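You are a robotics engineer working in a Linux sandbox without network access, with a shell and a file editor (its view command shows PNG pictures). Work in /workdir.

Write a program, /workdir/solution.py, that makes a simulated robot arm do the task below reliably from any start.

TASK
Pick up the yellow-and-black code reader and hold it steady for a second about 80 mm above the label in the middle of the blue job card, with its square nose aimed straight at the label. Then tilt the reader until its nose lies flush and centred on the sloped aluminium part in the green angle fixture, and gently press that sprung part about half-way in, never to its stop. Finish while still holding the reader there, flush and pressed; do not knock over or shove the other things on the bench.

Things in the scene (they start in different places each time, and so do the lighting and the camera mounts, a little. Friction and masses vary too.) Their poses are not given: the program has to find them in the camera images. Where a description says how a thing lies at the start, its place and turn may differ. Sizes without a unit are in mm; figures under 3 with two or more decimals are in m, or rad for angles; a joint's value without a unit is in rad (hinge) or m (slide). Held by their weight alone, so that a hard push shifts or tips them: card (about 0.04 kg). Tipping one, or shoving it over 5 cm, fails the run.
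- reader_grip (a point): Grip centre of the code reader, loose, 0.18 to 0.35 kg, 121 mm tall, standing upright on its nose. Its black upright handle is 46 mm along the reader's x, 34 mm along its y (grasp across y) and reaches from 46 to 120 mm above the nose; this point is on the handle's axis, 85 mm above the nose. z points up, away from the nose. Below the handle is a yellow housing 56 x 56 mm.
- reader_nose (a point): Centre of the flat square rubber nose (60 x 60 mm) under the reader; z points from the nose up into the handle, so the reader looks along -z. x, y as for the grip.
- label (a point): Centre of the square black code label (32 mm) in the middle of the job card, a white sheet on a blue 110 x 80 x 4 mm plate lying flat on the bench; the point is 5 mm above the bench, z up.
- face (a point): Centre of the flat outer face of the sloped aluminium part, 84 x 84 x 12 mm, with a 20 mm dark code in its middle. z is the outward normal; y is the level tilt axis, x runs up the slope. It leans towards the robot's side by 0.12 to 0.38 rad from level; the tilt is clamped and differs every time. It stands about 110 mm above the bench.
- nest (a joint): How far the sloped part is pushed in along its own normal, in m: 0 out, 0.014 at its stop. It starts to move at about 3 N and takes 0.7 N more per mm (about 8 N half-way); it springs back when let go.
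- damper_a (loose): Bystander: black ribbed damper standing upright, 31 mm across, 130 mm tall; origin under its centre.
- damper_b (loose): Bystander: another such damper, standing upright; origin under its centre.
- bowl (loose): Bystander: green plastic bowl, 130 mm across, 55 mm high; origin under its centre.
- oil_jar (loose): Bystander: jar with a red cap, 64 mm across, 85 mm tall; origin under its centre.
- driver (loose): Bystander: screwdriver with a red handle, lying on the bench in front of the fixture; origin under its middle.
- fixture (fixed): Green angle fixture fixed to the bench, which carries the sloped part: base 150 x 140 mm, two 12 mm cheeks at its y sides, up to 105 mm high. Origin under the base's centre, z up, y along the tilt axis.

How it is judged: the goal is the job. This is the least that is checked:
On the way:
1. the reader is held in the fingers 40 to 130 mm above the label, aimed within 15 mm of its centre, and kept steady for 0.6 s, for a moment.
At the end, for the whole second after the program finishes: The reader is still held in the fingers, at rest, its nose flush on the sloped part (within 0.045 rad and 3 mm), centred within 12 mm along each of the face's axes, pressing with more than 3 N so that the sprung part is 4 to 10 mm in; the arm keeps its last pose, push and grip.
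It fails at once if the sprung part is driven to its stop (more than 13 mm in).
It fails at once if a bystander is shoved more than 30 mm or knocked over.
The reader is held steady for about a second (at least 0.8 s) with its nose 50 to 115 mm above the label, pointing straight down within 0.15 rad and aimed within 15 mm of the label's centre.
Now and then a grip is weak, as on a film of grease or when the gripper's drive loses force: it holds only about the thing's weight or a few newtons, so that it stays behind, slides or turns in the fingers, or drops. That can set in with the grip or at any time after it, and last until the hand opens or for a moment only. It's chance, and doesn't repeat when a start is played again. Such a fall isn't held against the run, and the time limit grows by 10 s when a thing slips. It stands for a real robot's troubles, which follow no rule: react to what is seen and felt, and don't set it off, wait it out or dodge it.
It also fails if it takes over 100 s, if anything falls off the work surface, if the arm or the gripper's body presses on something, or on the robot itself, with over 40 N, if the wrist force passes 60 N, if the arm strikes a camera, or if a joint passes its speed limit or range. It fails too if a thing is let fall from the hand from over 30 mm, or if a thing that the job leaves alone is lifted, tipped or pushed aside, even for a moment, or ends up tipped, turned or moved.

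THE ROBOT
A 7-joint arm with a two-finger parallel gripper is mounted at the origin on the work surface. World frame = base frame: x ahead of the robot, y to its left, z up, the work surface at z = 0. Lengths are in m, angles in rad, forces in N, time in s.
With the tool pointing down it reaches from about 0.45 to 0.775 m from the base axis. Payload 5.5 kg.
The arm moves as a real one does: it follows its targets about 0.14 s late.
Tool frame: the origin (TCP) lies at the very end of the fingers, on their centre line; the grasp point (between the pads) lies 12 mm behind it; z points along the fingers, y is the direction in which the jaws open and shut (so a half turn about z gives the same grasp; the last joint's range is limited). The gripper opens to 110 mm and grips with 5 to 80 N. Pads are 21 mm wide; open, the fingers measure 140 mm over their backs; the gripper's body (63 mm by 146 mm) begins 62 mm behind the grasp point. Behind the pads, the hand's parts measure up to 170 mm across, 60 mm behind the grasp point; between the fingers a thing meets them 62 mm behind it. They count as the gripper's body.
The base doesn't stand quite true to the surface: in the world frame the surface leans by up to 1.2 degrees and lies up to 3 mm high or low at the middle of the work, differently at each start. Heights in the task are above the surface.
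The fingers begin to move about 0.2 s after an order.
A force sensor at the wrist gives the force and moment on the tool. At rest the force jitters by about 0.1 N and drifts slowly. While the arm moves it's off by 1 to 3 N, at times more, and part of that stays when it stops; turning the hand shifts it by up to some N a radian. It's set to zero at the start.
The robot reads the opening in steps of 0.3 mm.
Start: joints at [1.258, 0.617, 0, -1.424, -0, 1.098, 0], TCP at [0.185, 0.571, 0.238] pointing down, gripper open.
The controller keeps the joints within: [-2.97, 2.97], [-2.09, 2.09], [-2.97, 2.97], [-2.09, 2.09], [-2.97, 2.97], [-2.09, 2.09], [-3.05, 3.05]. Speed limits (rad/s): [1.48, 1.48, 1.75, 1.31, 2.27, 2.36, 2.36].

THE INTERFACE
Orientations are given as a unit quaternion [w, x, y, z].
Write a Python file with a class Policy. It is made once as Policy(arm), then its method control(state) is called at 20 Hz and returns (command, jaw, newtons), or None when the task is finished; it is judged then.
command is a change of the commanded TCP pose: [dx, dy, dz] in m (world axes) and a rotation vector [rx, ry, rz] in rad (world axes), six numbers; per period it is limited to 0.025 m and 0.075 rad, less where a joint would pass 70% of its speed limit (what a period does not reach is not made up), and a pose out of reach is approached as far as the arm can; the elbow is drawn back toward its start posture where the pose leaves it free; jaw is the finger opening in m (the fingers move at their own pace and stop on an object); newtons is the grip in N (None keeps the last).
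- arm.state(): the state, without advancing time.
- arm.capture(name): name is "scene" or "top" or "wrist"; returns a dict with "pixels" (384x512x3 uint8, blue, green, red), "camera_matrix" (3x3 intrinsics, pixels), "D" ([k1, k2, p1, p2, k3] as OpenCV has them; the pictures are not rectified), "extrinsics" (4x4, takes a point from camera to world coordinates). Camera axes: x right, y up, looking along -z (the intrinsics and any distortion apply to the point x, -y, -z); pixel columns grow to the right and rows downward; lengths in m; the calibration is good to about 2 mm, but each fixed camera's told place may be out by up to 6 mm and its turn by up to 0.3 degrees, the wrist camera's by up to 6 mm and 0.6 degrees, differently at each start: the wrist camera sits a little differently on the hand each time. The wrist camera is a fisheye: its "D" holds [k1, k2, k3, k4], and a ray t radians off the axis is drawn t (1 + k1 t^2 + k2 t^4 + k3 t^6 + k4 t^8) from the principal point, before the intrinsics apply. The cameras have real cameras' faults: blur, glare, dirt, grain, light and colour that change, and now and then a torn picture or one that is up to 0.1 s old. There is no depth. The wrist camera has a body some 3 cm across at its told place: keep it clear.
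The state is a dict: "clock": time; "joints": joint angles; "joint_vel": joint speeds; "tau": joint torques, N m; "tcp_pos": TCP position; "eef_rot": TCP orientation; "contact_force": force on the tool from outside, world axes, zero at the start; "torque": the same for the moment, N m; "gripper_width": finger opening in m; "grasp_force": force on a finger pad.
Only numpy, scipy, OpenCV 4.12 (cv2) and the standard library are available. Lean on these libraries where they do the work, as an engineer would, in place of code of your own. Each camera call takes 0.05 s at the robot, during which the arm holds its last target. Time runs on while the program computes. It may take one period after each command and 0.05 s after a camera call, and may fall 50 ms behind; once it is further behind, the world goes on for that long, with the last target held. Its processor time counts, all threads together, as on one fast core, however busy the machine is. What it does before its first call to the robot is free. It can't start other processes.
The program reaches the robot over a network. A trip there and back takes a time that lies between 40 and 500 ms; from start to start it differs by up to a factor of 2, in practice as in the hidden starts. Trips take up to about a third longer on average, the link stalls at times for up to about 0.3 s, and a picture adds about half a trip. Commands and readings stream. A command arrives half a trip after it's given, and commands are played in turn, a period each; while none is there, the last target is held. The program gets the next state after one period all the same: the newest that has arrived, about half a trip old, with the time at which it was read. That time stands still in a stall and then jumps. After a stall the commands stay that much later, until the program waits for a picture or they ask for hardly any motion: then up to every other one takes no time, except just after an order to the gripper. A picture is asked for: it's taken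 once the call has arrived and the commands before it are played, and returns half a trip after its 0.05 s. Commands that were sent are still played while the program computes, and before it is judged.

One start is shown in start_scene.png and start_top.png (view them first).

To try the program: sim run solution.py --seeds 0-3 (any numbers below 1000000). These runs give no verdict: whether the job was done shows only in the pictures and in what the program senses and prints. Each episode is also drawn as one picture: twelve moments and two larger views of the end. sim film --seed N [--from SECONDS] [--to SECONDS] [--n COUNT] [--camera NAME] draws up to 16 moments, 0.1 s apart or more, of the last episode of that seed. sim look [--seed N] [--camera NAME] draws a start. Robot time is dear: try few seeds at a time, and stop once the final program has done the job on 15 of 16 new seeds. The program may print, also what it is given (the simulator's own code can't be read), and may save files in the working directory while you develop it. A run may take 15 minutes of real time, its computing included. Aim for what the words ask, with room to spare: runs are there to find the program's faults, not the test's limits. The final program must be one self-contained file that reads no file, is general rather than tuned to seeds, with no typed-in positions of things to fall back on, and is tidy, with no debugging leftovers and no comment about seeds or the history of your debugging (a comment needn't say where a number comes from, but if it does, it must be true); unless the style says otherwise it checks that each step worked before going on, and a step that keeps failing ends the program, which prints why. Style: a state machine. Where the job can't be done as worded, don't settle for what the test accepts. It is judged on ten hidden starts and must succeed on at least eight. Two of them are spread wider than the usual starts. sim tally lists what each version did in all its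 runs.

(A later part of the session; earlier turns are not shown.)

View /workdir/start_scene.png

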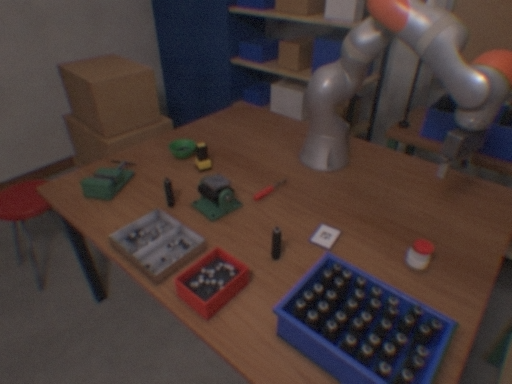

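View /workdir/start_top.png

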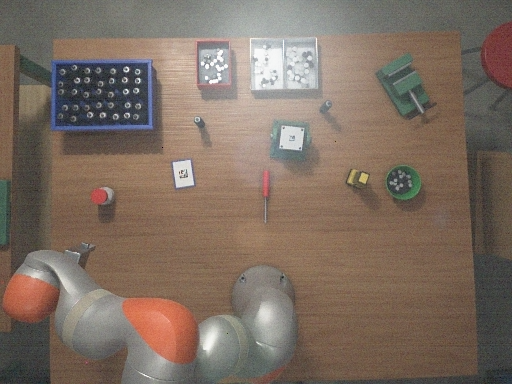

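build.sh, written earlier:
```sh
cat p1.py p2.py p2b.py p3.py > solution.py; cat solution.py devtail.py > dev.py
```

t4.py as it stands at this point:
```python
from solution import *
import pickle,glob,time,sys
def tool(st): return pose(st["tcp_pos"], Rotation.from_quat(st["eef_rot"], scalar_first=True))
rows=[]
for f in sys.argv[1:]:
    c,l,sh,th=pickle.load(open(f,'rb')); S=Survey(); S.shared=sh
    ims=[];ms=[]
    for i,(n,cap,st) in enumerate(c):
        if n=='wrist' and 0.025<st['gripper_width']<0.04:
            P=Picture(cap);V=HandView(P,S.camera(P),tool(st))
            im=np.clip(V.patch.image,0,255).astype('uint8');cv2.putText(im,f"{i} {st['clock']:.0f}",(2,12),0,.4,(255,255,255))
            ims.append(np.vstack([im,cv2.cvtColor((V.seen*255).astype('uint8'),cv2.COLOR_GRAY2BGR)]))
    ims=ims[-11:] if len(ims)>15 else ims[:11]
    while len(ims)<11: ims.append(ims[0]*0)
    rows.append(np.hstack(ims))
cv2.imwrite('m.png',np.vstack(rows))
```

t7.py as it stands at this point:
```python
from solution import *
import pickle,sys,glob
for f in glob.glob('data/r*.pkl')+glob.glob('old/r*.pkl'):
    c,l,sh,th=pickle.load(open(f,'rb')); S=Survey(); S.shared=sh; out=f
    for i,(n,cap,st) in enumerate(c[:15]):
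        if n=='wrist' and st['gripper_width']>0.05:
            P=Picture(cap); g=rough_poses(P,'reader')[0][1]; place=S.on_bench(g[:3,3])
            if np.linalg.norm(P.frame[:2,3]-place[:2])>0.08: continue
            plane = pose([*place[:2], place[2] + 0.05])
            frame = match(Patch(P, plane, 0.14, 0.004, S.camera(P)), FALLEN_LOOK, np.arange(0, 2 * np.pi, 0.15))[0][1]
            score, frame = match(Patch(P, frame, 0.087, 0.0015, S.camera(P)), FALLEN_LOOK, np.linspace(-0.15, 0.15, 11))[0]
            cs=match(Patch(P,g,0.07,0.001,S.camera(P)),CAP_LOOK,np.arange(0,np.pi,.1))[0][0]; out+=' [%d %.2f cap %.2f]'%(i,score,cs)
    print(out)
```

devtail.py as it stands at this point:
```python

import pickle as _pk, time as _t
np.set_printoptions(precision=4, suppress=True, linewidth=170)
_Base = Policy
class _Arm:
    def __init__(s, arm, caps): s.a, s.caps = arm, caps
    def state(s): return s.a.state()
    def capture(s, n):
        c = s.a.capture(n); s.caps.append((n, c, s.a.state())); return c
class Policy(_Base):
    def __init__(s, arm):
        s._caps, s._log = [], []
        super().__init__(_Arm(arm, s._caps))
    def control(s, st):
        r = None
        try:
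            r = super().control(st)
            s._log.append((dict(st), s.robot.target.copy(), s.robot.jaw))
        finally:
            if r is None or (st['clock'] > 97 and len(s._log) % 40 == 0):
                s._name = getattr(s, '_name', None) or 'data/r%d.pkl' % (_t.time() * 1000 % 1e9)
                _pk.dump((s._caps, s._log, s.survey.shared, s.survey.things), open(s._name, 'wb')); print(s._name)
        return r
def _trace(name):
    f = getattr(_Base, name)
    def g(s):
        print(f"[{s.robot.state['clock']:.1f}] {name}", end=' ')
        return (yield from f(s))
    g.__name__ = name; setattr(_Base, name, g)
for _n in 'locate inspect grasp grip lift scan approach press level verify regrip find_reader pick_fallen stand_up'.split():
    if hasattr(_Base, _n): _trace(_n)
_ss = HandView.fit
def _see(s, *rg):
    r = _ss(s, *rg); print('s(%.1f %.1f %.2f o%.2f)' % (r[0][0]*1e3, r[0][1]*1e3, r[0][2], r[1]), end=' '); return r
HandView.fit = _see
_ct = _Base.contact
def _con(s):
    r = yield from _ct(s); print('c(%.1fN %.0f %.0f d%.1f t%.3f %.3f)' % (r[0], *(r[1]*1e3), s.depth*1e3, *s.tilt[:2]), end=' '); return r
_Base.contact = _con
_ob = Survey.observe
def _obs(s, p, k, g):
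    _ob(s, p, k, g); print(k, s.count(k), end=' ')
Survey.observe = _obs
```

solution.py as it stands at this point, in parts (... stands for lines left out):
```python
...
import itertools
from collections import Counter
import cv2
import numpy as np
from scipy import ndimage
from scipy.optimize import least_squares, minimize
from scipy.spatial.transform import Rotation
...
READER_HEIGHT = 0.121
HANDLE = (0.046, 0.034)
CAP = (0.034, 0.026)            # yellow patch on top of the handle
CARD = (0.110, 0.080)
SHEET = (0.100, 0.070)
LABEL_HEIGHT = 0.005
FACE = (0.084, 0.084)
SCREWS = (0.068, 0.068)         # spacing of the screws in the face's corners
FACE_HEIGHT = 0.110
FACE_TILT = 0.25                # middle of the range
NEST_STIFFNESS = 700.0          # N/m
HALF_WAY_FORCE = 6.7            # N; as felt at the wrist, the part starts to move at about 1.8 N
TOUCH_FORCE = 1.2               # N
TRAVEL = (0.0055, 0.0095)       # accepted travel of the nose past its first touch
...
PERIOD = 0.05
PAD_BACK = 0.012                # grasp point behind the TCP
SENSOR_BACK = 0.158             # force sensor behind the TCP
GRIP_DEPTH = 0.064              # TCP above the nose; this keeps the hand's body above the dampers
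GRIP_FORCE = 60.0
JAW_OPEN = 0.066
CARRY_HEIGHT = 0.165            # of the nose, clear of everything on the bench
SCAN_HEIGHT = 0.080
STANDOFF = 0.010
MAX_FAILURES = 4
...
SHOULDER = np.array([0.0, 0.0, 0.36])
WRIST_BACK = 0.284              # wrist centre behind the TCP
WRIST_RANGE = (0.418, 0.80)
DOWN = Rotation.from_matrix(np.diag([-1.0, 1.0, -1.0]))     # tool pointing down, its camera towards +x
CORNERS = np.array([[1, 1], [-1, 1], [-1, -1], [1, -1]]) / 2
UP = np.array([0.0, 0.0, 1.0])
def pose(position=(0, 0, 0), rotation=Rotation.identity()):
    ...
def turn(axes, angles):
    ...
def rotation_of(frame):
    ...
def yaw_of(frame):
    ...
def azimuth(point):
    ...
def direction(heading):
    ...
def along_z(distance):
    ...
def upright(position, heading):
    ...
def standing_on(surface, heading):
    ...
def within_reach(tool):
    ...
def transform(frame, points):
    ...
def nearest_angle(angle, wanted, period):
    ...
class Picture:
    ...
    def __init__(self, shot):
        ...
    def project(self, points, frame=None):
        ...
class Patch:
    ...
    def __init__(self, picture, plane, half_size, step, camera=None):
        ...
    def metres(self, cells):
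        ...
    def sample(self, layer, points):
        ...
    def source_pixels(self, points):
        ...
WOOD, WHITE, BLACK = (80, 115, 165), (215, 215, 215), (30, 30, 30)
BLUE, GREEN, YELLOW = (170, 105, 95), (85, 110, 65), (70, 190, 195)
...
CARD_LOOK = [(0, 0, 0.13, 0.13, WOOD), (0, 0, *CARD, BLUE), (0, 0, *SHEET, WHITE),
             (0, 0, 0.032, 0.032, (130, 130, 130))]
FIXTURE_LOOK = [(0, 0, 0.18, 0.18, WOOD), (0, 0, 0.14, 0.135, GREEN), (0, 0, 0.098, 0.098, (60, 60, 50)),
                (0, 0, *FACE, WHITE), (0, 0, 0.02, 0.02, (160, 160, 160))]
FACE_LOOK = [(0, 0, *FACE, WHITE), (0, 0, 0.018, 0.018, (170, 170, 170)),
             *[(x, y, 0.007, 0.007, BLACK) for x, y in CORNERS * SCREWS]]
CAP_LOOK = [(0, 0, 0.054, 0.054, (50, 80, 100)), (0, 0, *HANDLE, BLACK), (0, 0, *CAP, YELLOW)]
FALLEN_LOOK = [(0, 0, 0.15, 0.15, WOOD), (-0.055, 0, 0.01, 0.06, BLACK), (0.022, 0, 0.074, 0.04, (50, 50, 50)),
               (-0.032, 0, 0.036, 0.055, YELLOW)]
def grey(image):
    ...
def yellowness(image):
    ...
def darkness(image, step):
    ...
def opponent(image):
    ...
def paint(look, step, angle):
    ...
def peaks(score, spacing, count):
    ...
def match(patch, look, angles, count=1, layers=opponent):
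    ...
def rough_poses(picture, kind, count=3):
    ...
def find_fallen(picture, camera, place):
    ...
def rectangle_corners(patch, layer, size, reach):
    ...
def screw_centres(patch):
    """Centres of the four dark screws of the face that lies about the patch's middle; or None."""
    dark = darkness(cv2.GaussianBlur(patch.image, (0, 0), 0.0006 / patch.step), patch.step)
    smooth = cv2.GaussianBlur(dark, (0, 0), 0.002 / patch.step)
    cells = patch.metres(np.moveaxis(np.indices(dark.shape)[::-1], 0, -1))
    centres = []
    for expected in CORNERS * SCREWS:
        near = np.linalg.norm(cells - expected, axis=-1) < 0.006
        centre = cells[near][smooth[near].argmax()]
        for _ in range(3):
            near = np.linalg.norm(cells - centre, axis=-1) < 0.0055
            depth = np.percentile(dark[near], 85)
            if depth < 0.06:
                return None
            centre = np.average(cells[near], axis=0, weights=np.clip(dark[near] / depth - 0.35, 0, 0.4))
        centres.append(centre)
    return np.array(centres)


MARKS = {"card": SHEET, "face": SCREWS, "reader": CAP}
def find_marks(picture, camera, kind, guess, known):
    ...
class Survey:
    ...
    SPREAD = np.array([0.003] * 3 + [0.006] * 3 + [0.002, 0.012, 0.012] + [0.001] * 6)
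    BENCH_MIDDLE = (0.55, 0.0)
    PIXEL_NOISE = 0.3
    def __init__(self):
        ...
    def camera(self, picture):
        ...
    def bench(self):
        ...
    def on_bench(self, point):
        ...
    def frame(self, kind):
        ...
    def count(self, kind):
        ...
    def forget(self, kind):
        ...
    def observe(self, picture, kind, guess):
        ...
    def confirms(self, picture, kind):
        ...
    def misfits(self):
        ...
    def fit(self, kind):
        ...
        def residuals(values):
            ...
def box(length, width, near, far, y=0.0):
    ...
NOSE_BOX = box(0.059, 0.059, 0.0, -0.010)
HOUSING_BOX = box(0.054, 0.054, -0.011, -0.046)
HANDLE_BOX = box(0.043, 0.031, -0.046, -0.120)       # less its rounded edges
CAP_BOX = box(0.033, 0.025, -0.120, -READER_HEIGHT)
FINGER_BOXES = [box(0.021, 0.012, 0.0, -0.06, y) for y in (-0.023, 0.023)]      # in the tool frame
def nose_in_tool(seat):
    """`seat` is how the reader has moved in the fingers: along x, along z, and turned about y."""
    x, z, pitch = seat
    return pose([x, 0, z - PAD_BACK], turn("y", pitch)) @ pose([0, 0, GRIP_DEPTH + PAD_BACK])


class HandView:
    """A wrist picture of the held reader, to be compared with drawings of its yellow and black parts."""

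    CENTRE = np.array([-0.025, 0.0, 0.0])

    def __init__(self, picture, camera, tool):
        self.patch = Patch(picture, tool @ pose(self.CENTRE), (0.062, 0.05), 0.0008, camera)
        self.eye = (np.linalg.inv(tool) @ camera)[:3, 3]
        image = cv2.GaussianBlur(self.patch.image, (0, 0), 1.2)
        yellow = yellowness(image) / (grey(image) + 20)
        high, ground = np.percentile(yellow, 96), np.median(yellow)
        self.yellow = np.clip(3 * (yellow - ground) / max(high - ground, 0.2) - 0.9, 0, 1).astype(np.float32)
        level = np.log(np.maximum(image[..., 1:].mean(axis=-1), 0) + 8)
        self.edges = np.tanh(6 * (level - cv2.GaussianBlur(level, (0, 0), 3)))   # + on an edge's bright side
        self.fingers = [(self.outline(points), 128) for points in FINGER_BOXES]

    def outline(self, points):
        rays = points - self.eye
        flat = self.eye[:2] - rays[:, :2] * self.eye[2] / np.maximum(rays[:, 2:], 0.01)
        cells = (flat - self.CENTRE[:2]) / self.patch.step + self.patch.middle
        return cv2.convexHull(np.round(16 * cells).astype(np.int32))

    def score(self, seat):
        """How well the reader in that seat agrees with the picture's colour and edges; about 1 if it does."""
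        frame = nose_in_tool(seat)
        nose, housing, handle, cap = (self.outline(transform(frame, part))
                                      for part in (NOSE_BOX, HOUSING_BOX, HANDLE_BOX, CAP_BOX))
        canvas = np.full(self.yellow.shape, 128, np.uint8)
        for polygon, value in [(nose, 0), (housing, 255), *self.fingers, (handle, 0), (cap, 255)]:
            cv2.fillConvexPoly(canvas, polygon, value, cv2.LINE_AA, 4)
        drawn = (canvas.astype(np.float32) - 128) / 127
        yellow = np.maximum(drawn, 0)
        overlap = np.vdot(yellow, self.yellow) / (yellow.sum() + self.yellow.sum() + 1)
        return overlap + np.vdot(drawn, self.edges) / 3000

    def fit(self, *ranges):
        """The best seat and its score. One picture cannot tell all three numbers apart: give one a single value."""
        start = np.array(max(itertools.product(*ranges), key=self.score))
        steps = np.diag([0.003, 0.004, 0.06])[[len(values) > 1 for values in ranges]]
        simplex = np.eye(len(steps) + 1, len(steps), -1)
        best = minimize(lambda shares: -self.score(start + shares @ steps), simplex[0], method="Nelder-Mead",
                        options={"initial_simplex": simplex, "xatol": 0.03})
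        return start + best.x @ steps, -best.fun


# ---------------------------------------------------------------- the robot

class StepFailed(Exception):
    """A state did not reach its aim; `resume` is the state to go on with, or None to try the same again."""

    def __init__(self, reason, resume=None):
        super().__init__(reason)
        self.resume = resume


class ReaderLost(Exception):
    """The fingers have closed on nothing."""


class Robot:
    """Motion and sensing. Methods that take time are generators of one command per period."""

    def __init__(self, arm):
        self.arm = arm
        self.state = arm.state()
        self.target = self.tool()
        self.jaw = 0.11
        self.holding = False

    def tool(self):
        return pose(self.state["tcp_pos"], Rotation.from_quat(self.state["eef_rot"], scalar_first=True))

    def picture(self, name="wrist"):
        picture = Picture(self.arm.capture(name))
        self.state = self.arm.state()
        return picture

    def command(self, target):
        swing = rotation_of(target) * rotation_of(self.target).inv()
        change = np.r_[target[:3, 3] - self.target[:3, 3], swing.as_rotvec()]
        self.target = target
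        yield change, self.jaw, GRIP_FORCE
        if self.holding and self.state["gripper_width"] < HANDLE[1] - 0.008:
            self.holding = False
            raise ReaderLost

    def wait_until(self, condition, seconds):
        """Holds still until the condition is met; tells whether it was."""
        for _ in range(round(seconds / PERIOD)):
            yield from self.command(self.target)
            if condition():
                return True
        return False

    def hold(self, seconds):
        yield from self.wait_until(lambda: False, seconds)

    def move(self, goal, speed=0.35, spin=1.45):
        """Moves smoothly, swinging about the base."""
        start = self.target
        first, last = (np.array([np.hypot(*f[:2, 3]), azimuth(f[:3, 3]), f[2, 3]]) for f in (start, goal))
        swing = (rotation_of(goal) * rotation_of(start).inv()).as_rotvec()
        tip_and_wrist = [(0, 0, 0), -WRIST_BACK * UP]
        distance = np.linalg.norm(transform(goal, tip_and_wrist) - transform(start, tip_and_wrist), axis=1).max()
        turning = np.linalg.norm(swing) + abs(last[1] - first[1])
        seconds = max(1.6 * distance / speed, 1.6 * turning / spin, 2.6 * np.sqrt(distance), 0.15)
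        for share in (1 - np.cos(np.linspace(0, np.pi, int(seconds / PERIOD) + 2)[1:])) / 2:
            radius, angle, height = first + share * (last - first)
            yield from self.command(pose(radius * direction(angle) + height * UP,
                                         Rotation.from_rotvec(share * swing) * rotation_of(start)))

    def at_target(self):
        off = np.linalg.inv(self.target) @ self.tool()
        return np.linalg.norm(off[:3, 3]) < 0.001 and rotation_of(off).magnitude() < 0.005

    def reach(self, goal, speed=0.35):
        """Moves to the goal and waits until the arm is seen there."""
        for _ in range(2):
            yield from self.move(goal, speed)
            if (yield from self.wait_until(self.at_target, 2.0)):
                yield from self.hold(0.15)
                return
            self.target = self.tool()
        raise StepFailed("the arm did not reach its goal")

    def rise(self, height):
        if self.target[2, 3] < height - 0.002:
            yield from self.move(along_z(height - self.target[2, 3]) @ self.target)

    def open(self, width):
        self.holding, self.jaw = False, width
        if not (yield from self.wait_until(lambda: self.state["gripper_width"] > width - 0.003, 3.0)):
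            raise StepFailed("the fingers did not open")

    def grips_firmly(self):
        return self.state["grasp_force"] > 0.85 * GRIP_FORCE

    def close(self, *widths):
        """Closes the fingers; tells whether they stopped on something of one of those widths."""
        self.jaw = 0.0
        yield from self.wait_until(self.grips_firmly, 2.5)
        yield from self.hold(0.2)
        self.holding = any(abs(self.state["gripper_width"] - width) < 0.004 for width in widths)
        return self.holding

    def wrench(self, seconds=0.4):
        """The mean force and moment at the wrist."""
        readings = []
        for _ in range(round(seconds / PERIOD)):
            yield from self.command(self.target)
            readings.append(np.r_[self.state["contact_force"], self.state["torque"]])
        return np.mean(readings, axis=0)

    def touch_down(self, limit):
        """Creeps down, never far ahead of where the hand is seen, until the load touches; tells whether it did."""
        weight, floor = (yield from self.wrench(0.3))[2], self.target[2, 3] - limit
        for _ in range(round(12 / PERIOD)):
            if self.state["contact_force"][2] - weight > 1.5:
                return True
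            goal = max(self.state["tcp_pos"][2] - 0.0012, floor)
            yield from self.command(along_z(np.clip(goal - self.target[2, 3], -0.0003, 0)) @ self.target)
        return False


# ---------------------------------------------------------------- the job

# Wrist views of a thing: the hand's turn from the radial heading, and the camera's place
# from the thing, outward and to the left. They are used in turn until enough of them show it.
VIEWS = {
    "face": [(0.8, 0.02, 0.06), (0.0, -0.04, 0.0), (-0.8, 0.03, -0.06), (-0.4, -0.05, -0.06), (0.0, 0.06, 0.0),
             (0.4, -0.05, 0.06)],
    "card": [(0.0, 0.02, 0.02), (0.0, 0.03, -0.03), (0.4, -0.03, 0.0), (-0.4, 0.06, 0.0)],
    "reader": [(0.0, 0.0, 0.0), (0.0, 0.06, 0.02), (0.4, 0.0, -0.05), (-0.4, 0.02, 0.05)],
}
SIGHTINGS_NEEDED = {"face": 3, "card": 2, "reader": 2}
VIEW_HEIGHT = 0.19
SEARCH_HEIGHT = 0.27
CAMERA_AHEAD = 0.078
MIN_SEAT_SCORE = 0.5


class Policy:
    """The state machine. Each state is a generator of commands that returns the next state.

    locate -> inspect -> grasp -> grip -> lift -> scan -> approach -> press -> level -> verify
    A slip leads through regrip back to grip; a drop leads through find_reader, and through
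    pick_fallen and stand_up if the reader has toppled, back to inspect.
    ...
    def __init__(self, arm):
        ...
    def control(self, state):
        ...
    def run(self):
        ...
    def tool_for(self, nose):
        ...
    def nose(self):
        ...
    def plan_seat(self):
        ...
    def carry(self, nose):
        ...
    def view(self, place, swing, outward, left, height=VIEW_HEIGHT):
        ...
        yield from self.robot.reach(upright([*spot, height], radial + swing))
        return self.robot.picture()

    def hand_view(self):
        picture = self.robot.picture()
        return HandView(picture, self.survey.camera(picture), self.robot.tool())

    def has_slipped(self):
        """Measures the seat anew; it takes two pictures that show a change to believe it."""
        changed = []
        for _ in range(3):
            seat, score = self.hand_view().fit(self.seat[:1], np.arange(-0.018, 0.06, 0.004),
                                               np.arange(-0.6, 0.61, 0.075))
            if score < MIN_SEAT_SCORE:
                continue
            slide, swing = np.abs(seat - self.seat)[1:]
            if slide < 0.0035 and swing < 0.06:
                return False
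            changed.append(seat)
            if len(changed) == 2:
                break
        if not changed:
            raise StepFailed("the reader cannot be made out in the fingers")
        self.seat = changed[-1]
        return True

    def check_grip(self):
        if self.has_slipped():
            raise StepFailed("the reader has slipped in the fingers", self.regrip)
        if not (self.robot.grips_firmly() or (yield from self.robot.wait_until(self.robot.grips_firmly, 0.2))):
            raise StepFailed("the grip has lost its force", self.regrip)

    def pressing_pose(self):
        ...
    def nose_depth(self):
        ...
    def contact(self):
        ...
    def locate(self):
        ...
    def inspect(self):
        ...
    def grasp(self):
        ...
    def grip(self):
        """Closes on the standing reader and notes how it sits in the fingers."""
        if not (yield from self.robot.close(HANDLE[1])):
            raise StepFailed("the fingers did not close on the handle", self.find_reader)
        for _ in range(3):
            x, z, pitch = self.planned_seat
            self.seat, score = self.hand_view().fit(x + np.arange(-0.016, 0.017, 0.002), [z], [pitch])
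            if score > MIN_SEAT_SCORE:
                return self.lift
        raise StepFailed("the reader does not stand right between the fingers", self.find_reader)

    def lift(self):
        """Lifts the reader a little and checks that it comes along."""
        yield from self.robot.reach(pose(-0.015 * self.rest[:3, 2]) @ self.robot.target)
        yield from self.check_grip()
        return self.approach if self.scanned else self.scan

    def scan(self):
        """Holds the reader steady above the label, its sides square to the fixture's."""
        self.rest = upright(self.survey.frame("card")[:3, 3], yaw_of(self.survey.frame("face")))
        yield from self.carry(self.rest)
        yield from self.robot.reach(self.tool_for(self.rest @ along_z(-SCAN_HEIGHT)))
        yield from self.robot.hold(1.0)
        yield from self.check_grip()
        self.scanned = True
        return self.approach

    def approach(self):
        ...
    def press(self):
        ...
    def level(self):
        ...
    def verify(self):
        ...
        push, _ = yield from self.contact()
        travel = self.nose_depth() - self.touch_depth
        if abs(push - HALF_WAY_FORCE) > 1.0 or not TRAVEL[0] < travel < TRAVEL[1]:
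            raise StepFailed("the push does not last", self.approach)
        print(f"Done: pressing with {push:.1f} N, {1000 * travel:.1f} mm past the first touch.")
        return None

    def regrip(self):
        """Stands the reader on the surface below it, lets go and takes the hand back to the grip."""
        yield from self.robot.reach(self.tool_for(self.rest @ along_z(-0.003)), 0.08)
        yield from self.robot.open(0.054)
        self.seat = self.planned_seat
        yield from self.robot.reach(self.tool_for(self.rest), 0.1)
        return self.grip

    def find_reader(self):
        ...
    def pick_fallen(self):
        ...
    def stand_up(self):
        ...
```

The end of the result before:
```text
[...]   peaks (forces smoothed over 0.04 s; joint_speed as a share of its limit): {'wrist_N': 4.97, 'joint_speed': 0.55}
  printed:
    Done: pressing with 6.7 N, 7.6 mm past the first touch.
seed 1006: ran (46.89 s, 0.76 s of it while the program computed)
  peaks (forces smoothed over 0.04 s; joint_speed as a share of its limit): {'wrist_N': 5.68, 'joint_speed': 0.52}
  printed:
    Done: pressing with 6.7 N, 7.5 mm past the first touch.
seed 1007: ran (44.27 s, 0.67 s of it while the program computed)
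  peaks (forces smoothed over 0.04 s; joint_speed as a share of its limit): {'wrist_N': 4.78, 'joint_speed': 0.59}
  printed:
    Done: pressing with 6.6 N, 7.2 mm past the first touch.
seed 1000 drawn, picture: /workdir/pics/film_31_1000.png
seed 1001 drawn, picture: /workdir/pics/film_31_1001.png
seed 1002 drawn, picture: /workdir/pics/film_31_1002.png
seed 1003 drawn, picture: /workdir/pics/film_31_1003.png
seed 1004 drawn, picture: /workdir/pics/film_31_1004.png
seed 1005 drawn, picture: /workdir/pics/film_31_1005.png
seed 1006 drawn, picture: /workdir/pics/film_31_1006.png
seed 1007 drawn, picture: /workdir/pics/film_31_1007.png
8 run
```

```bash
cd /workdir; sim run solution.py --seeds 1008-1015; sim tally | tail -2; python3 -c "
import cv2,numpy as np,glob
I=[cv2.resize(cv2.imread(glob.glob(f'pics/film_*_{s}.png')[0])[675:,0:600][170:370,180:420],(400,333)) for s in range(1000,1016)]
cv2.imwrite('m.png',np.vstack([np.hstack(I[i:i+4]) for i in range(0,16,4)]))"
```

View /workdir/m.png

```text
seed 1008: ran (57.43 s, 0.77 s of it while the program computed)
  peaks (forces smoothed over 0.04 s; joint_speed as a share of its limit): {'wrist_N': 5.52, 'joint_speed': 0.53}
  printed:
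    Done: pressing with 6.5 N, 8.2 mm past the first touch.
seed 1009: ran (49.66 s, 0.51 s of it while the program computed)
  peaks (forces smoothed over 0.04 s; joint_speed as a share of its limit): {'wrist_N': 5.26, 'joint_speed': 0.53}
  printed:
    Done: pressing with 6.6 N, 7.4 mm past the first touch.
seed 1010: ran (51.89 s, 0.78 s of it while the program computed)
  peaks (forces smoothed over 0.04 s; joint_speed as a share of its limit): {'wrist_N': 6.05, 'joint_speed': 0.57}
  printed:
    24.1 s, lift: the reader has slipped in the fingers
    Done: pressing with 6.6 N, 7.4 mm past the first touch.
seed 1011: ran (54.23 s, 0.53 s of it while the program computed)
  peaks (forces smoothed over 0.04 s; joint_speed as a share of its limit): {'wrist_N': 5.51, 'joint_speed': 0.51}
  printed:
    Done: pressing with 6.5 N, 7.0 mm past the first touch.
seed 1012: ran (52.3 s, 0.72 s of it while the program computed)
  peaks (forces smoothed over 0.04 s; joint_speed as a share of its limit): {'wrist_N': 4.88, 'joint_speed': 0.52}
  printed:
    Done: pressing with 6.6 N, 7.6 mm past the first touch.
seed 1013: ran (53.33 s, 0.71 s of it while the program computed)
  peaks (forces smoothed over 0.04 s; joint_speed as a share of its limit): {'wrist_N': 5.8, 'joint_speed': 0.52}
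  printed:
    Done: pressing with 6.6 N, 7.6 mm past the first touch.
seed 1014: ran (49.31 s, 0.61 s of it while the program computed)
  peaks (forces smoothed over 0.04 s; joint_speed as a share of its limit): {'wrist_N': 5.13, 'joint_speed': 0.58}
  printed:
    Done: pressing with 6.6 N, 7.4 mm past the first touch.
seed 1015: stopped at 45.39 s: the force at the wrist passed 60 N (45.39 s, 0.71 s of it while the program computed)
  peaks (forces smoothed over 0.04 s; joint_speed as a share of its limit): {'wrist_N': 60.37, 'joint_speed': 0.53}
  printed:
    42.8 s, approach: the reader has slipped in the fingers
seed 1008 drawn, picture: /workdir/pics/film_39_1008.png
seed 1009 drawn, picture: /workdir/pics/film_39_1009.png
seed 1010 drawn, picture: /workdir/pics/film_39_1010.png
seed 1011 drawn, picture: /workdir/pics/film_39_1011.png
seed 1012 drawn, picture: /workdir/pics/film_39_1012.png
seed 1013 drawn, picture: /workdir/pics/film_39_1013.png
seed 1014 drawn, picture: /workdir/pics/film_39_1014.png
seed 1015 drawn, picture: /workdir/pics/film_39_1015.png
8 run
version 12, d1.py: 1 runs, on seeds 21; peak wrist force 6 N, highest fall 116 mm, largest shift of a thing to be left alone 0 mm
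version 13, solution.py as it stands: 16 runs, on seeds 1000-1015; peak wrist force 60 N, highest fall 0 mm, largest shift of a thing to be left alone 0 mm
```

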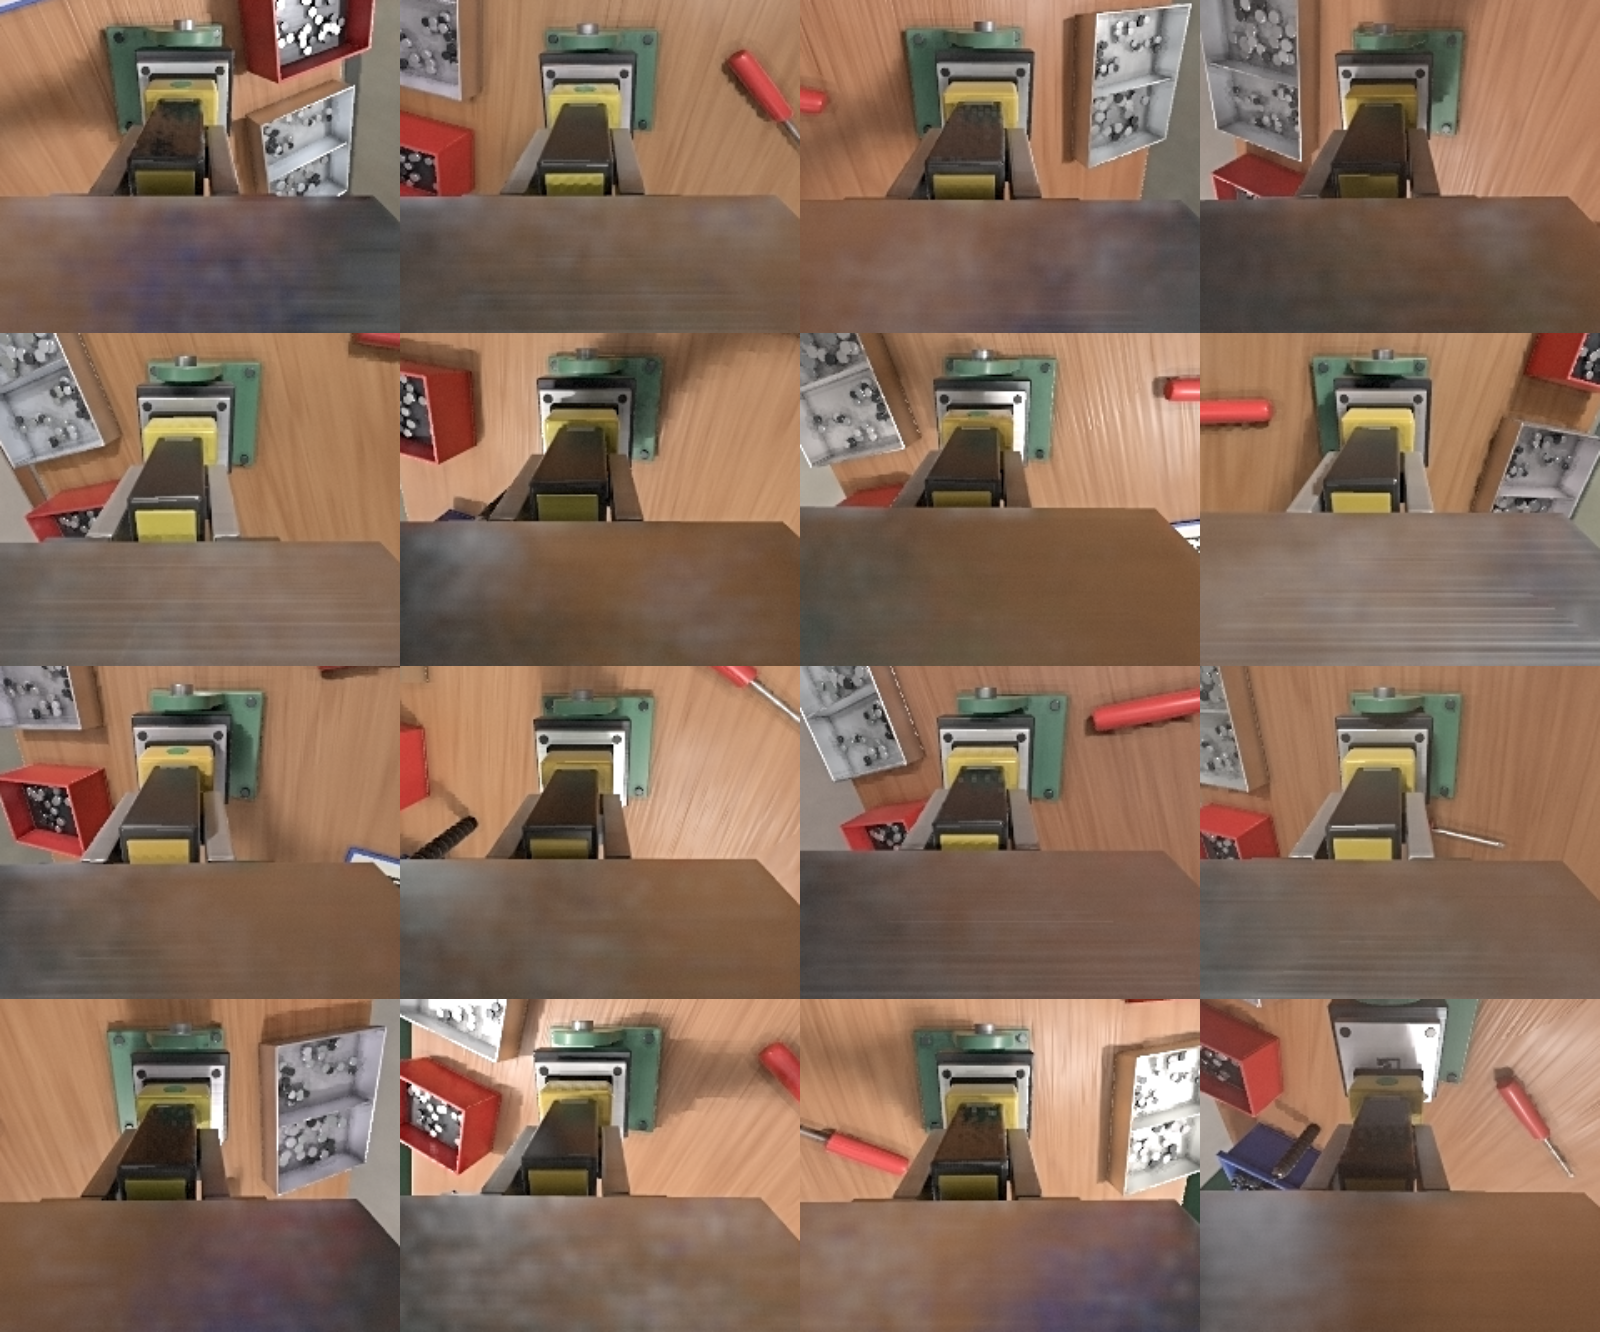

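```bash
cd /workdir; sim film --seed 1015 --from 34.5 --to 45.3 --n 12 --camera wrist
```

```text
picture: /workdir/pics/part_2_1015.png
```

View /workdir/pics/part_2_1015.png

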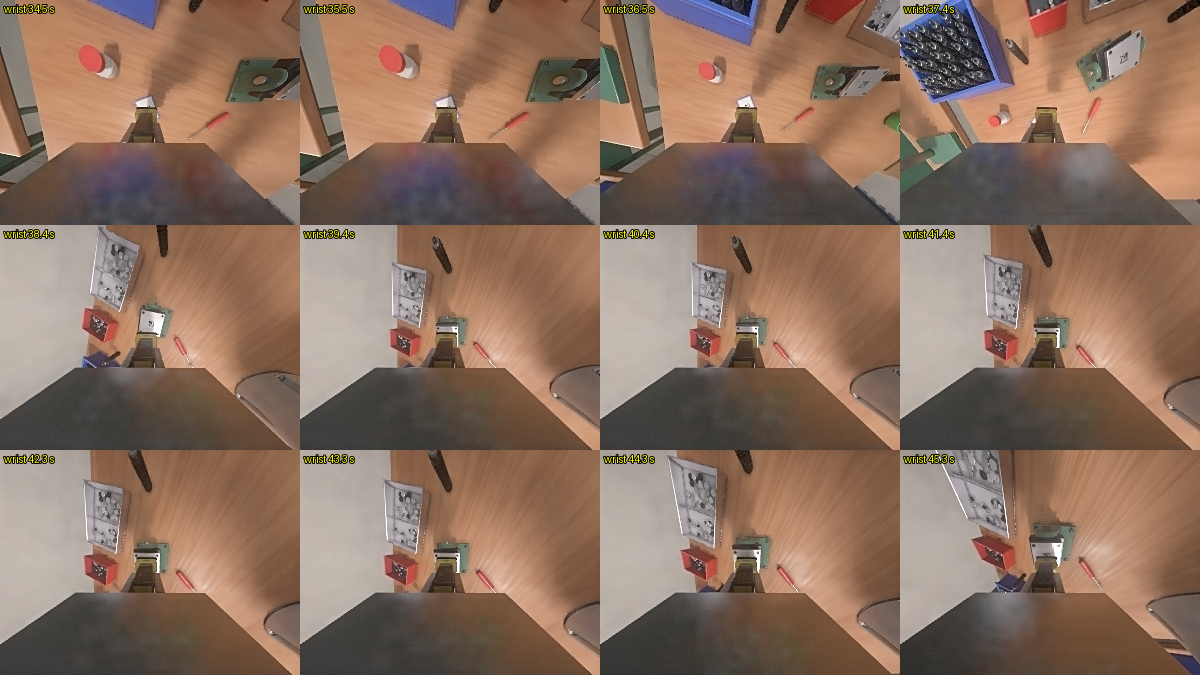

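```bash
cd /workdir; mv data/r*.pkl old; cat dev.py > d5.py; cat >> d5.py <<'E'
def regrip(s):
    return None
    yield
_Base.regrip = regrip
E
sim run d5.py --seeds 1015; sed -i 's/V.seen\*255/V.yellow*255/; s/cv2.COLOR_GRAY2BGR)\]))/cv2.COLOR_GRAY2BGR),cv2.cvtColor((V.edges*127+128).astype("uint8"),cv2.COLOR_GRAY2BGR)]))/; s/<11: ims/<6: ims/; s/np.vstack(rows))/cv2.resize(np.vstack(rows),None,fx=2,fy=2))/' t4.py; python3 t4.py data/r*.pkl
```

View /workdir/m.png

```text
seed 1015: ran (44.9 s, 0.72 s of it while the program computed)
  peaks (forces smoothed over 0.04 s; joint_speed as a share of its limit): {'wrist_N': 3.81, 'joint_speed': 0.53}
  printed:
    [0.0] locate [0.4] inspect card 1 card 2 [6.0] inspect face 1 face 2 face 3 [14.0] inspect reader 1 reader 2 [19.6] grasp [23.7] grip s(0.3 0.0 0.00 o1.08) [25.8] lift s(0.3 1.2 -0.02 o1.09) [27.5] scan s(0.3 0.3 -0.01 o0.99) [35.2] approach s(0.3 0.4 -0.01 o0.86) s(0.3 -23.1 -0.48 o0.79) s(0.3 -23.2 -0.47 o0.79) 43.3 s, approach: the reader has slipped in the fingers
    data/r215134064.pkl
seed 1015 drawn, picture: /workdir/pics/film_40_1015.png
1 run
```

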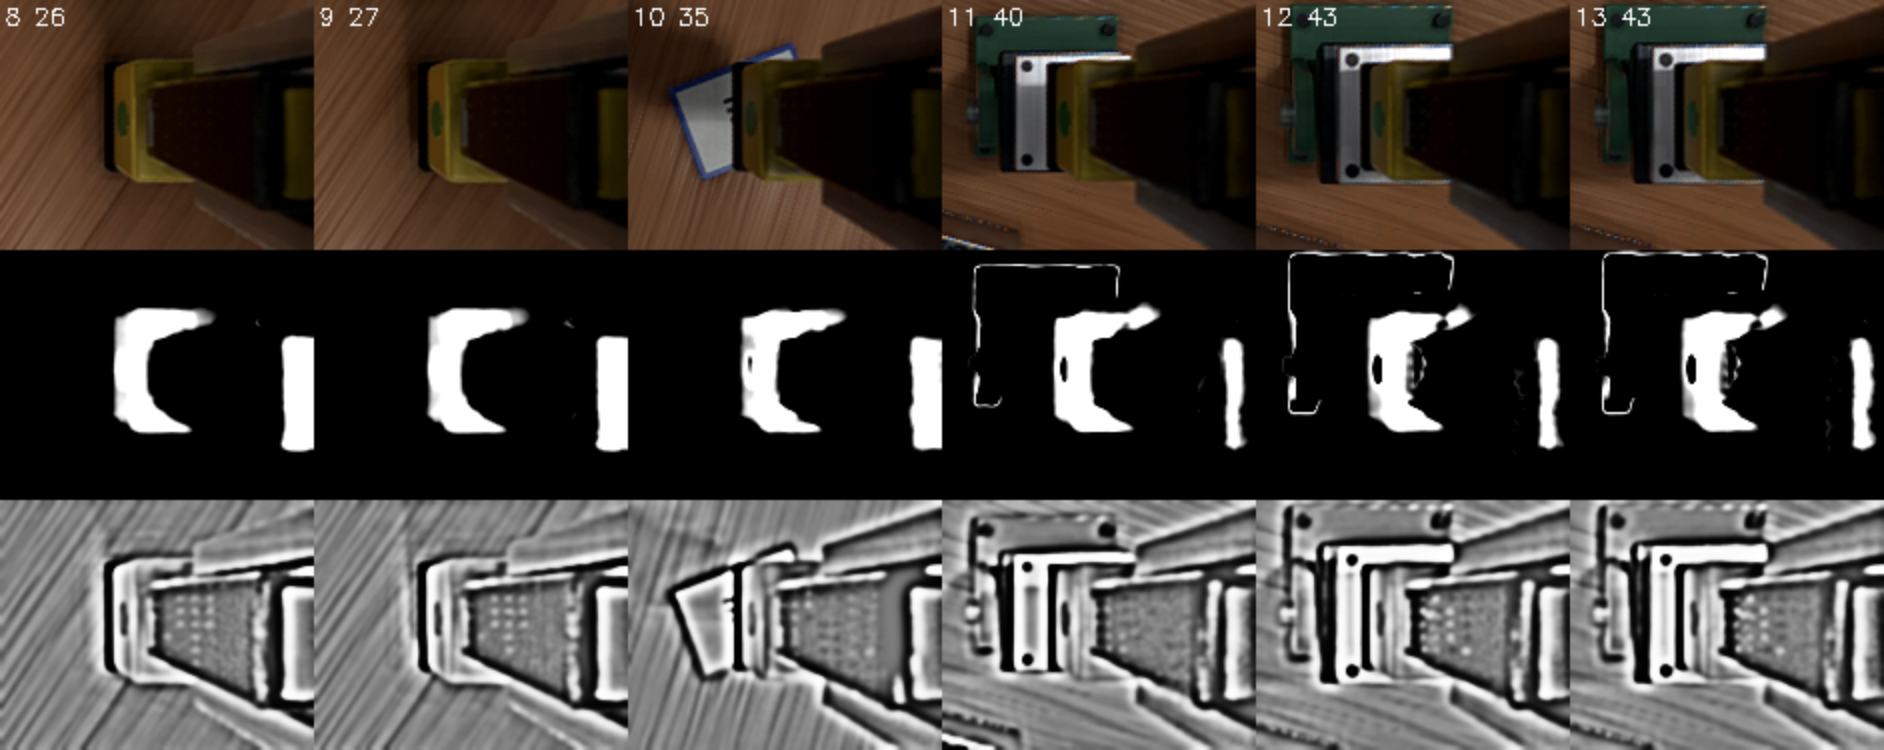

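```bash
cd /workdir; python3 - <<'E'
s=open('p2b.py').read()
a=s.index("    def fit(")
s=s[:a]+'''    def fit(self, expected, *ranges):
        """The best seat within the ranges, and its score; a change from the expected seat has to earn its place.

        One picture cannot tell all three numbers apart, so at least one range must be a single value.
        """
        def cost(seat):
            return np.abs(seat - expected) @ self.CHANGE_COST - self.score(seat)

        def seat_at(shares):
            return np.clip(start + shares @ steps, list(map(min, ranges)), list(map(max, ranges)))

        start = np.array(min([expected, *itertools.product(*ranges)], key=cost))
        steps = np.diag([0.003, 0.004, 0.06])[[len(values) > 1 for values in ranges]]
        simplex = np.eye(len(steps) + 1, len(steps), -1)
        best = minimize(lambda shares: cost(seat_at(shares)), simplex[0], method="Nelder-Mead",
                        options={"initial_simplex": simplex, "xatol": 0.03})
        return seat_at(best.x), self.score(seat_at(best.x))
'''
s=s.replace("    CENTRE = np.array([-0.025, 0.0, 0.0])\n","    CENTRE = np.array([-0.025, 0.0, 0.0])\n    CHANGE_COST = np.array([3.0, 3.0, 0.4])     # score per m, m and rad\n")
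open('p2b.py','w').write(s)
s=open('p3.py').read()
s=s.replace('''    def has_slipped(self):
        """Measures the seat anew; it takes two pictures that show a change to believe it."""
''','''    def has_slipped(self, pressed):
        """Measures the seat anew; it takes two pictures that show a change to believe it."""
        slides = np.arange(-0.016 if pressed else 0.0, 0.06, 0.004)     # only a push can slide it inwards
''')
s=s.replace('''self.hand_view().fit(self.seat[:1], np.arange(-0.018, 0.06, 0.004),
                                               np.arange(-0.6, 0.61, 0.075))''','''self.hand_view().fit(self.seat, self.seat[:1], slides, np.arange(-0.6, 0.61, 0.075))''')
s=s.replace("    def check_grip(self):\n        if self.has_slipped():","    def check_grip(self, pressed=False):\n        if self.has_slipped(pressed):")
s=s.replace('self.check_grip()\n        raise StepFailed("the sprung','self.check_grip(pressed=True)\n        raise StepFailed("the sprung')
s=s.replace('self.check_grip()\n        raise StepFailed("the nose does','self.check_grip(pressed=True)\n        raise StepFailed("the nose does')
s=s.replace('self.check_grip()\n        push, _','self.check_grip(pressed=True)\n        push, _')
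s=s.replace('''        for _ in range(3):
            x, z, pitch = self.planned_seat
            self.seat, score = self.hand_view().fit(x + np.arange(-0.016, 0.017, 0.002), [z], [pitch])
''','''        x, z, pitch = self.planned_seat
        for _ in range(3):
            self.seat, score = self.hand_view().fit(self.planned_seat, x + np.arange(-0.016, 0.017, 0.002),
                                                    [z], [pitch])
''')
open('p3.py','w').write(s)
E
sh build.sh; grep -n "check_grip" solution.py
cat > t9.py <<'E'
from solution import *
import pickle,sys,glob
def tool(st): return pose(st["tcp_pos"], Rotation.from_quat(st["eef_rot"], scalar_first=True))
for f in sorted(glob.glob('old/r*.pkl'))+glob.glob('data/r*.pkl'):
    c,l,sh,th=pickle.load(open(f,'rb')); S=Survey(); S.shared=sh; out=f[-10:-4]; last=0
    plan=np.array([-.0045,0,-.1]) if '282339' in f else np.zeros(3); worst=-1
    for i,(n,cap,st) in enumerate(c):
        if n=='wrist' and 0.025<st['gripper_width']<0.04:
            P=Picture(cap);V=HandView(P,S.camera(P),tool(st))
            if any(x[0]['gripper_width']>0.045 for x in l if last<x[0]['clock']<st['clock']):
                s0=V.fit(plan,plan[0]+np.arange(-0.016, 0.017, 0.002), [0.0], [plan[2]])[0]; out+=' |x%.1f'%(s0[0]*1e3)
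            last=st['clock']
            s,o=V.fit(s0,s0[:1], np.arange(-0.016, 0.06, 0.004), np.arange(-0.6, 0.61, 0.075))
            out+=' (%.0f %.0f)'%(s[1]*1e3,s[2]*100)
            val=lambda q:V.score(q)-np.abs(q-s0)@V.CHANGE_COST
            far=max(val(np.array([s0[0],z,p])) for z in np.arange(-.016,.06,.002) for p in np.arange(-.6,.61,.04) if abs(z-s[1])>.008 or abs(p-s[2])>.12)
            worst=max(worst,far-val(s))
    print(out,'margin %.2f'%-worst)
E
python3 t9.py
```

```text
718:    def check_grip(self, pressed=False):
800:        yield from self.check_grip()
809:        yield from self.check_grip()
824:            yield from self.check_grip()
827:        yield from self.check_grip()
853:        yield from self.check_grip(pressed=True)
873:        yield from self.check_grip(pressed=True)
878:        yield from self.check_grip(pressed=True)
770119 |x0.6 (-0 0) (-0 0) (0 0) (-0 0) (-0 0) margin 0.27
771278 |x0.0 (0 0) (0 1) (0 1) (1 1) (1 0) margin 0.28
067969 |x-0.4 (0 0) (0 0) (-0 1) (-0 1) (0 0) (-2 0) (-2 1) |x-4.2 (-2 3) (-2 3) (-2 3) (-2 3) margin 0.23
071673 |x0.6 (0 0) (0 0) (-0 1) (0 1) (1 1) (1 1) |x-8.0 (0 1) (0 1) (1 1) (1 1) margin 0.17
071903 |x0.4 (-0 2) (-0 2) (-1 2) (-0 2) margin 0.23
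077493 |x-0.1 (0 1) (14 1) (14 1) |x0.0 (0 1) (0 0) (0 0) (14 1) (14 1) |x-0.1 (0 1) (0 1) (0 1) (1 0) (-0 1) (-0 1) (-0 0) (-0 1) margin 0.03
281402 |x0.4 (-0 0) (-0 0) (-1 1) (-0 1) (0 1) (0 1) margin 0.22
282339 |x-3.9 (-0 -9) (-0 -8) (-1 -8) (-0 -8) (-0 -8) (-0 -8) margin 0.15
284755 |x-0.1 (0 0) (0 1) (-0 2) (-1 1) (-0 1) (-0 1) (-0 1) (-0 1) margin 0.03
328952 |x0.4 (0 0) (0 0) (0 1) (-0 1) (-0 0) (-0 1) margin 0.21
329857 |x0.2 (-1 1) (-1 1) (-1 2) (-1 2) (-0 1) (-0 1) margin 0.27
330636 |x-0.1 (-1 1) (-1 1) (-1 2) (-1 2) (-0 1) (-0 1) margin 0.29
331211 |x0.5 (-0 0) (-0 0) (-0 1) (-0 1) (-0 1) (0 1) margin 0.17
361959 |x0.5 (-0 0) (6 0) (6 0) |x0.0 (-0 0) (0 0) (0 1) (0 1) (1 0) (1 0) margin 0.20
377143 |x-0.1 (-0 1) (14 1) (14 1) |x-0.1 (-0 1) (14 1) (14 1) |x-0.1 (-0 1) (-1 1) (-1 2) (-0 2) (-0 1) (-0 1) margin 0.24
461753 |x-0.2 (0 1) (0 1) margin 0.30
524136 |x-0.1 (0 0) (0 0) margin 0.31
564196 |x0.0 (-0 1) (-1 1) (-1 2) (-0 2) (13 0) (13 0) |x-1.1 (0 2) (0 2) |x0.6 (-0 1) (-0 1) (-0 1) (-0 1) margin 0.28
741595 |x0.3 (-0 1) (-1 1) |x0.6 (-0 0) (15 1) (15 1) |x0.6 (-0 0) (-0 1) (-1 1) (-0 1) (-0 1) (-0 1) margin 0.27
786954 |x0.4 (-0 0) (-0 0) |x0.4 (-0 1) (-0 1) (-0 2) (-0 2) (-0 2) (-0 1) margin 0.18
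866696 |x0.4 (0 0) (0 -0) (29 31) (30 29) |x-5.3 (0 0) (0 0) (-0 1) (-1 1) (-0 0) (-1 0) margin 0.04
893537 |x0.2 (-1 3) (-1 3) (-1 3) margin 0.27
134064 |x0.1 (0 -1) (1 -1) (-0 -0) (-0 -0) (-0 -0) (0 -1) margin 0.18
```

```bash
cd /workdir; python3 - <<'E'
s=open('p3.py').read()
s=s.replace('''        if self.has_slipped(pressed):
            raise StepFailed("the reader has slipped in the fingers", self.regrip)''','''        resume = self.ease_off if pressed else self.set_down
        if self.has_slipped(pressed):
            raise StepFailed("the reader has slipped in the fingers", resume)''')
s=s.replace('lost its force", self.regrip)','lost its force", resume)')
s=s.replace('''    def regrip(self):
        """Stands the reader on the surface below it, lets go and takes the hand back to the grip."""
        yield from self.robot.reach(self.tool_for(self.rest @ along_z(-0.003)), 0.08)
''','''    def set_down(self):
        """Lowers the poorly held reader to just above the surface below it."""
        yield from self.robot.reach(self.tool_for(self.rest @ along_z(-0.003)), 0.08)
        return self.regrip

    def ease_off(self):
        """Takes the push off the poorly held reader, which then stands on the face."""
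        push, _ = yield from self.contact()
        back = max(push - TOUCH_FORCE, 0.0) / NEST_STIFFNESS
        yield from self.robot.reach(pose(-back * self.rest[:3, 2]) @ self.robot.target)
        return self.regrip

    def regrip(self):
        """Lets go of the standing reader and takes the hand back to the grip."""
''')
s=s.replace("""    A slip leads through regrip back to grip; a drop leads through find_reader, and through
    pick_fallen and stand_up if the reader has toppled, back to inspect.""","""    After a slip: set_down or ease_off -> regrip -> grip
    After a drop: find_reader -> (pick_fallen -> stand_up, if the reader has toppled) -> inspect""")
open('p3.py','w').write(s)
E
sed -i 's/verify regrip/verify set_down ease_off regrip/' devtail.py; sh build.sh; awk 'length>120{print FILENAME": "FNR}' solution.py
sed 's/np.arange(-.016,.06,.002)/np.arange(0,.06,.002)/' t9.py > t10.py; python3 t10.py | awk '{print $1,$NF}' | sort -k2 | head -4
cat > loose.py <<'E'
_P = Policy
class Policy(_P):
    def control(s, st):
        r = super().control(st)
        if r is None: return r
        if not hasattr(s, '_n'): s._n = 0
        if s.scanned and s.depth > 0.003 and s._n < 16:
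            s._n += 1; return r[0], 0.0352, r[2]
        return r
E
cat dev.py loose.py > d6.py; mv data/r*.pkl old; sim run d6.py --seeds 1015
```

```text
282339 0.16
071673 0.17
331211 0.17
786954 0.18
seed 1015: ran (59.09 s, 0.55 s of it while the program computed)
  peaks (forces smoothed over 0.04 s; joint_speed as a share of its limit): {'wrist_N': 5.63, 'joint_speed': 0.53}
  printed:
    [0.0] locate [0.4] inspect card 1 card 2 [5.9] inspect face 1 face 2 face 3 [13.9] inspect reader 1 reader 2 [19.3] grasp [23.5] grip s(0.3 0.0 -0.00 o1.08) [25.3] lift s(0.3 0.8 -0.01 o1.09) [27.0] scan s(0.3 0.0 -0.01 o0.99) [34.7] approach s(0.3 0.0 -0.00 o0.87) s(0.3 0.0 -0.00 o0.84) [42.5] press [46.9] level c(6.4N -20 -3 d9.5 t0.000 0.000) s(0.3 -0.1 -0.00 o0.87) 48.1 s, level: the nose does not settle flush
    [48.1] approach s(0.3 0.0 -0.00 o0.87) [50.5] press [53.8] level c(6.6N -22 -3 d9.0 t0.000 0.000) c(6.7N 31 0 d9.2 t-0.010 0.000) c(6.7N 23 -1 d9.2 t-0.005 0.000) [56.3] verify s(0.3 -0.1 -0.00 o0.87) c(6.8N -11 -3 d9.2 t-0.005 0.000) Done: pressing with 6.8 N, 7.2 mm past the first touch.
    data/r215283629.pkl
seed 1015 drawn, picture: /workdir/pics/film_41_1015.png
1 run
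```

```bash
cd /workdir; sed -i 's/s.depth > 0.003/s.depth > 0.0085/' loose.py; cat dev.py loose.py > d6.py; sim run d6.py --seeds 1015
```

```text
seed 1015: ran (53.43 s, 0.5 s of it while the program computed)
  peaks (forces smoothed over 0.04 s; joint_speed as a share of its limit): {'wrist_N': 5.46, 'joint_speed': 0.53}
  printed:
    [0.0] locate [0.4] inspect card 1 card 2 [5.9] inspect face 1 face 2 face 3 [13.9] inspect reader 1 reader 2 [19.3] grasp [23.5] grip s(0.3 0.0 -0.00 o1.08) [25.3] lift s(0.3 0.9 -0.01 o1.09) [27.0] scan s(0.3 0.0 -0.01 o0.99) [34.7] approach s(0.3 0.0 -0.00 o0.87) s(0.3 0.0 -0.01 o0.85) [42.5] press [46.3] level c(6.5N -16 21 d7.8 t0.000 0.000) c(6.7N -1 18 d8.0 t-0.010 0.010) c(6.7N 5 -26 d8.1 t-0.010 0.020) c(6.6N 0 -22 d8.1 t-0.010 0.015) [50.6] verify s(0.3 0.1 -0.01 o0.84) c(6.7N -1 -21 d8.1 t-0.010 0.015) Done: pressing with 6.7 N, 8.0 mm past the first touch.
    data/r215319871.pkl
seed 1015 drawn, picture: /workdir/pics/film_42_1015.png
1 run
```

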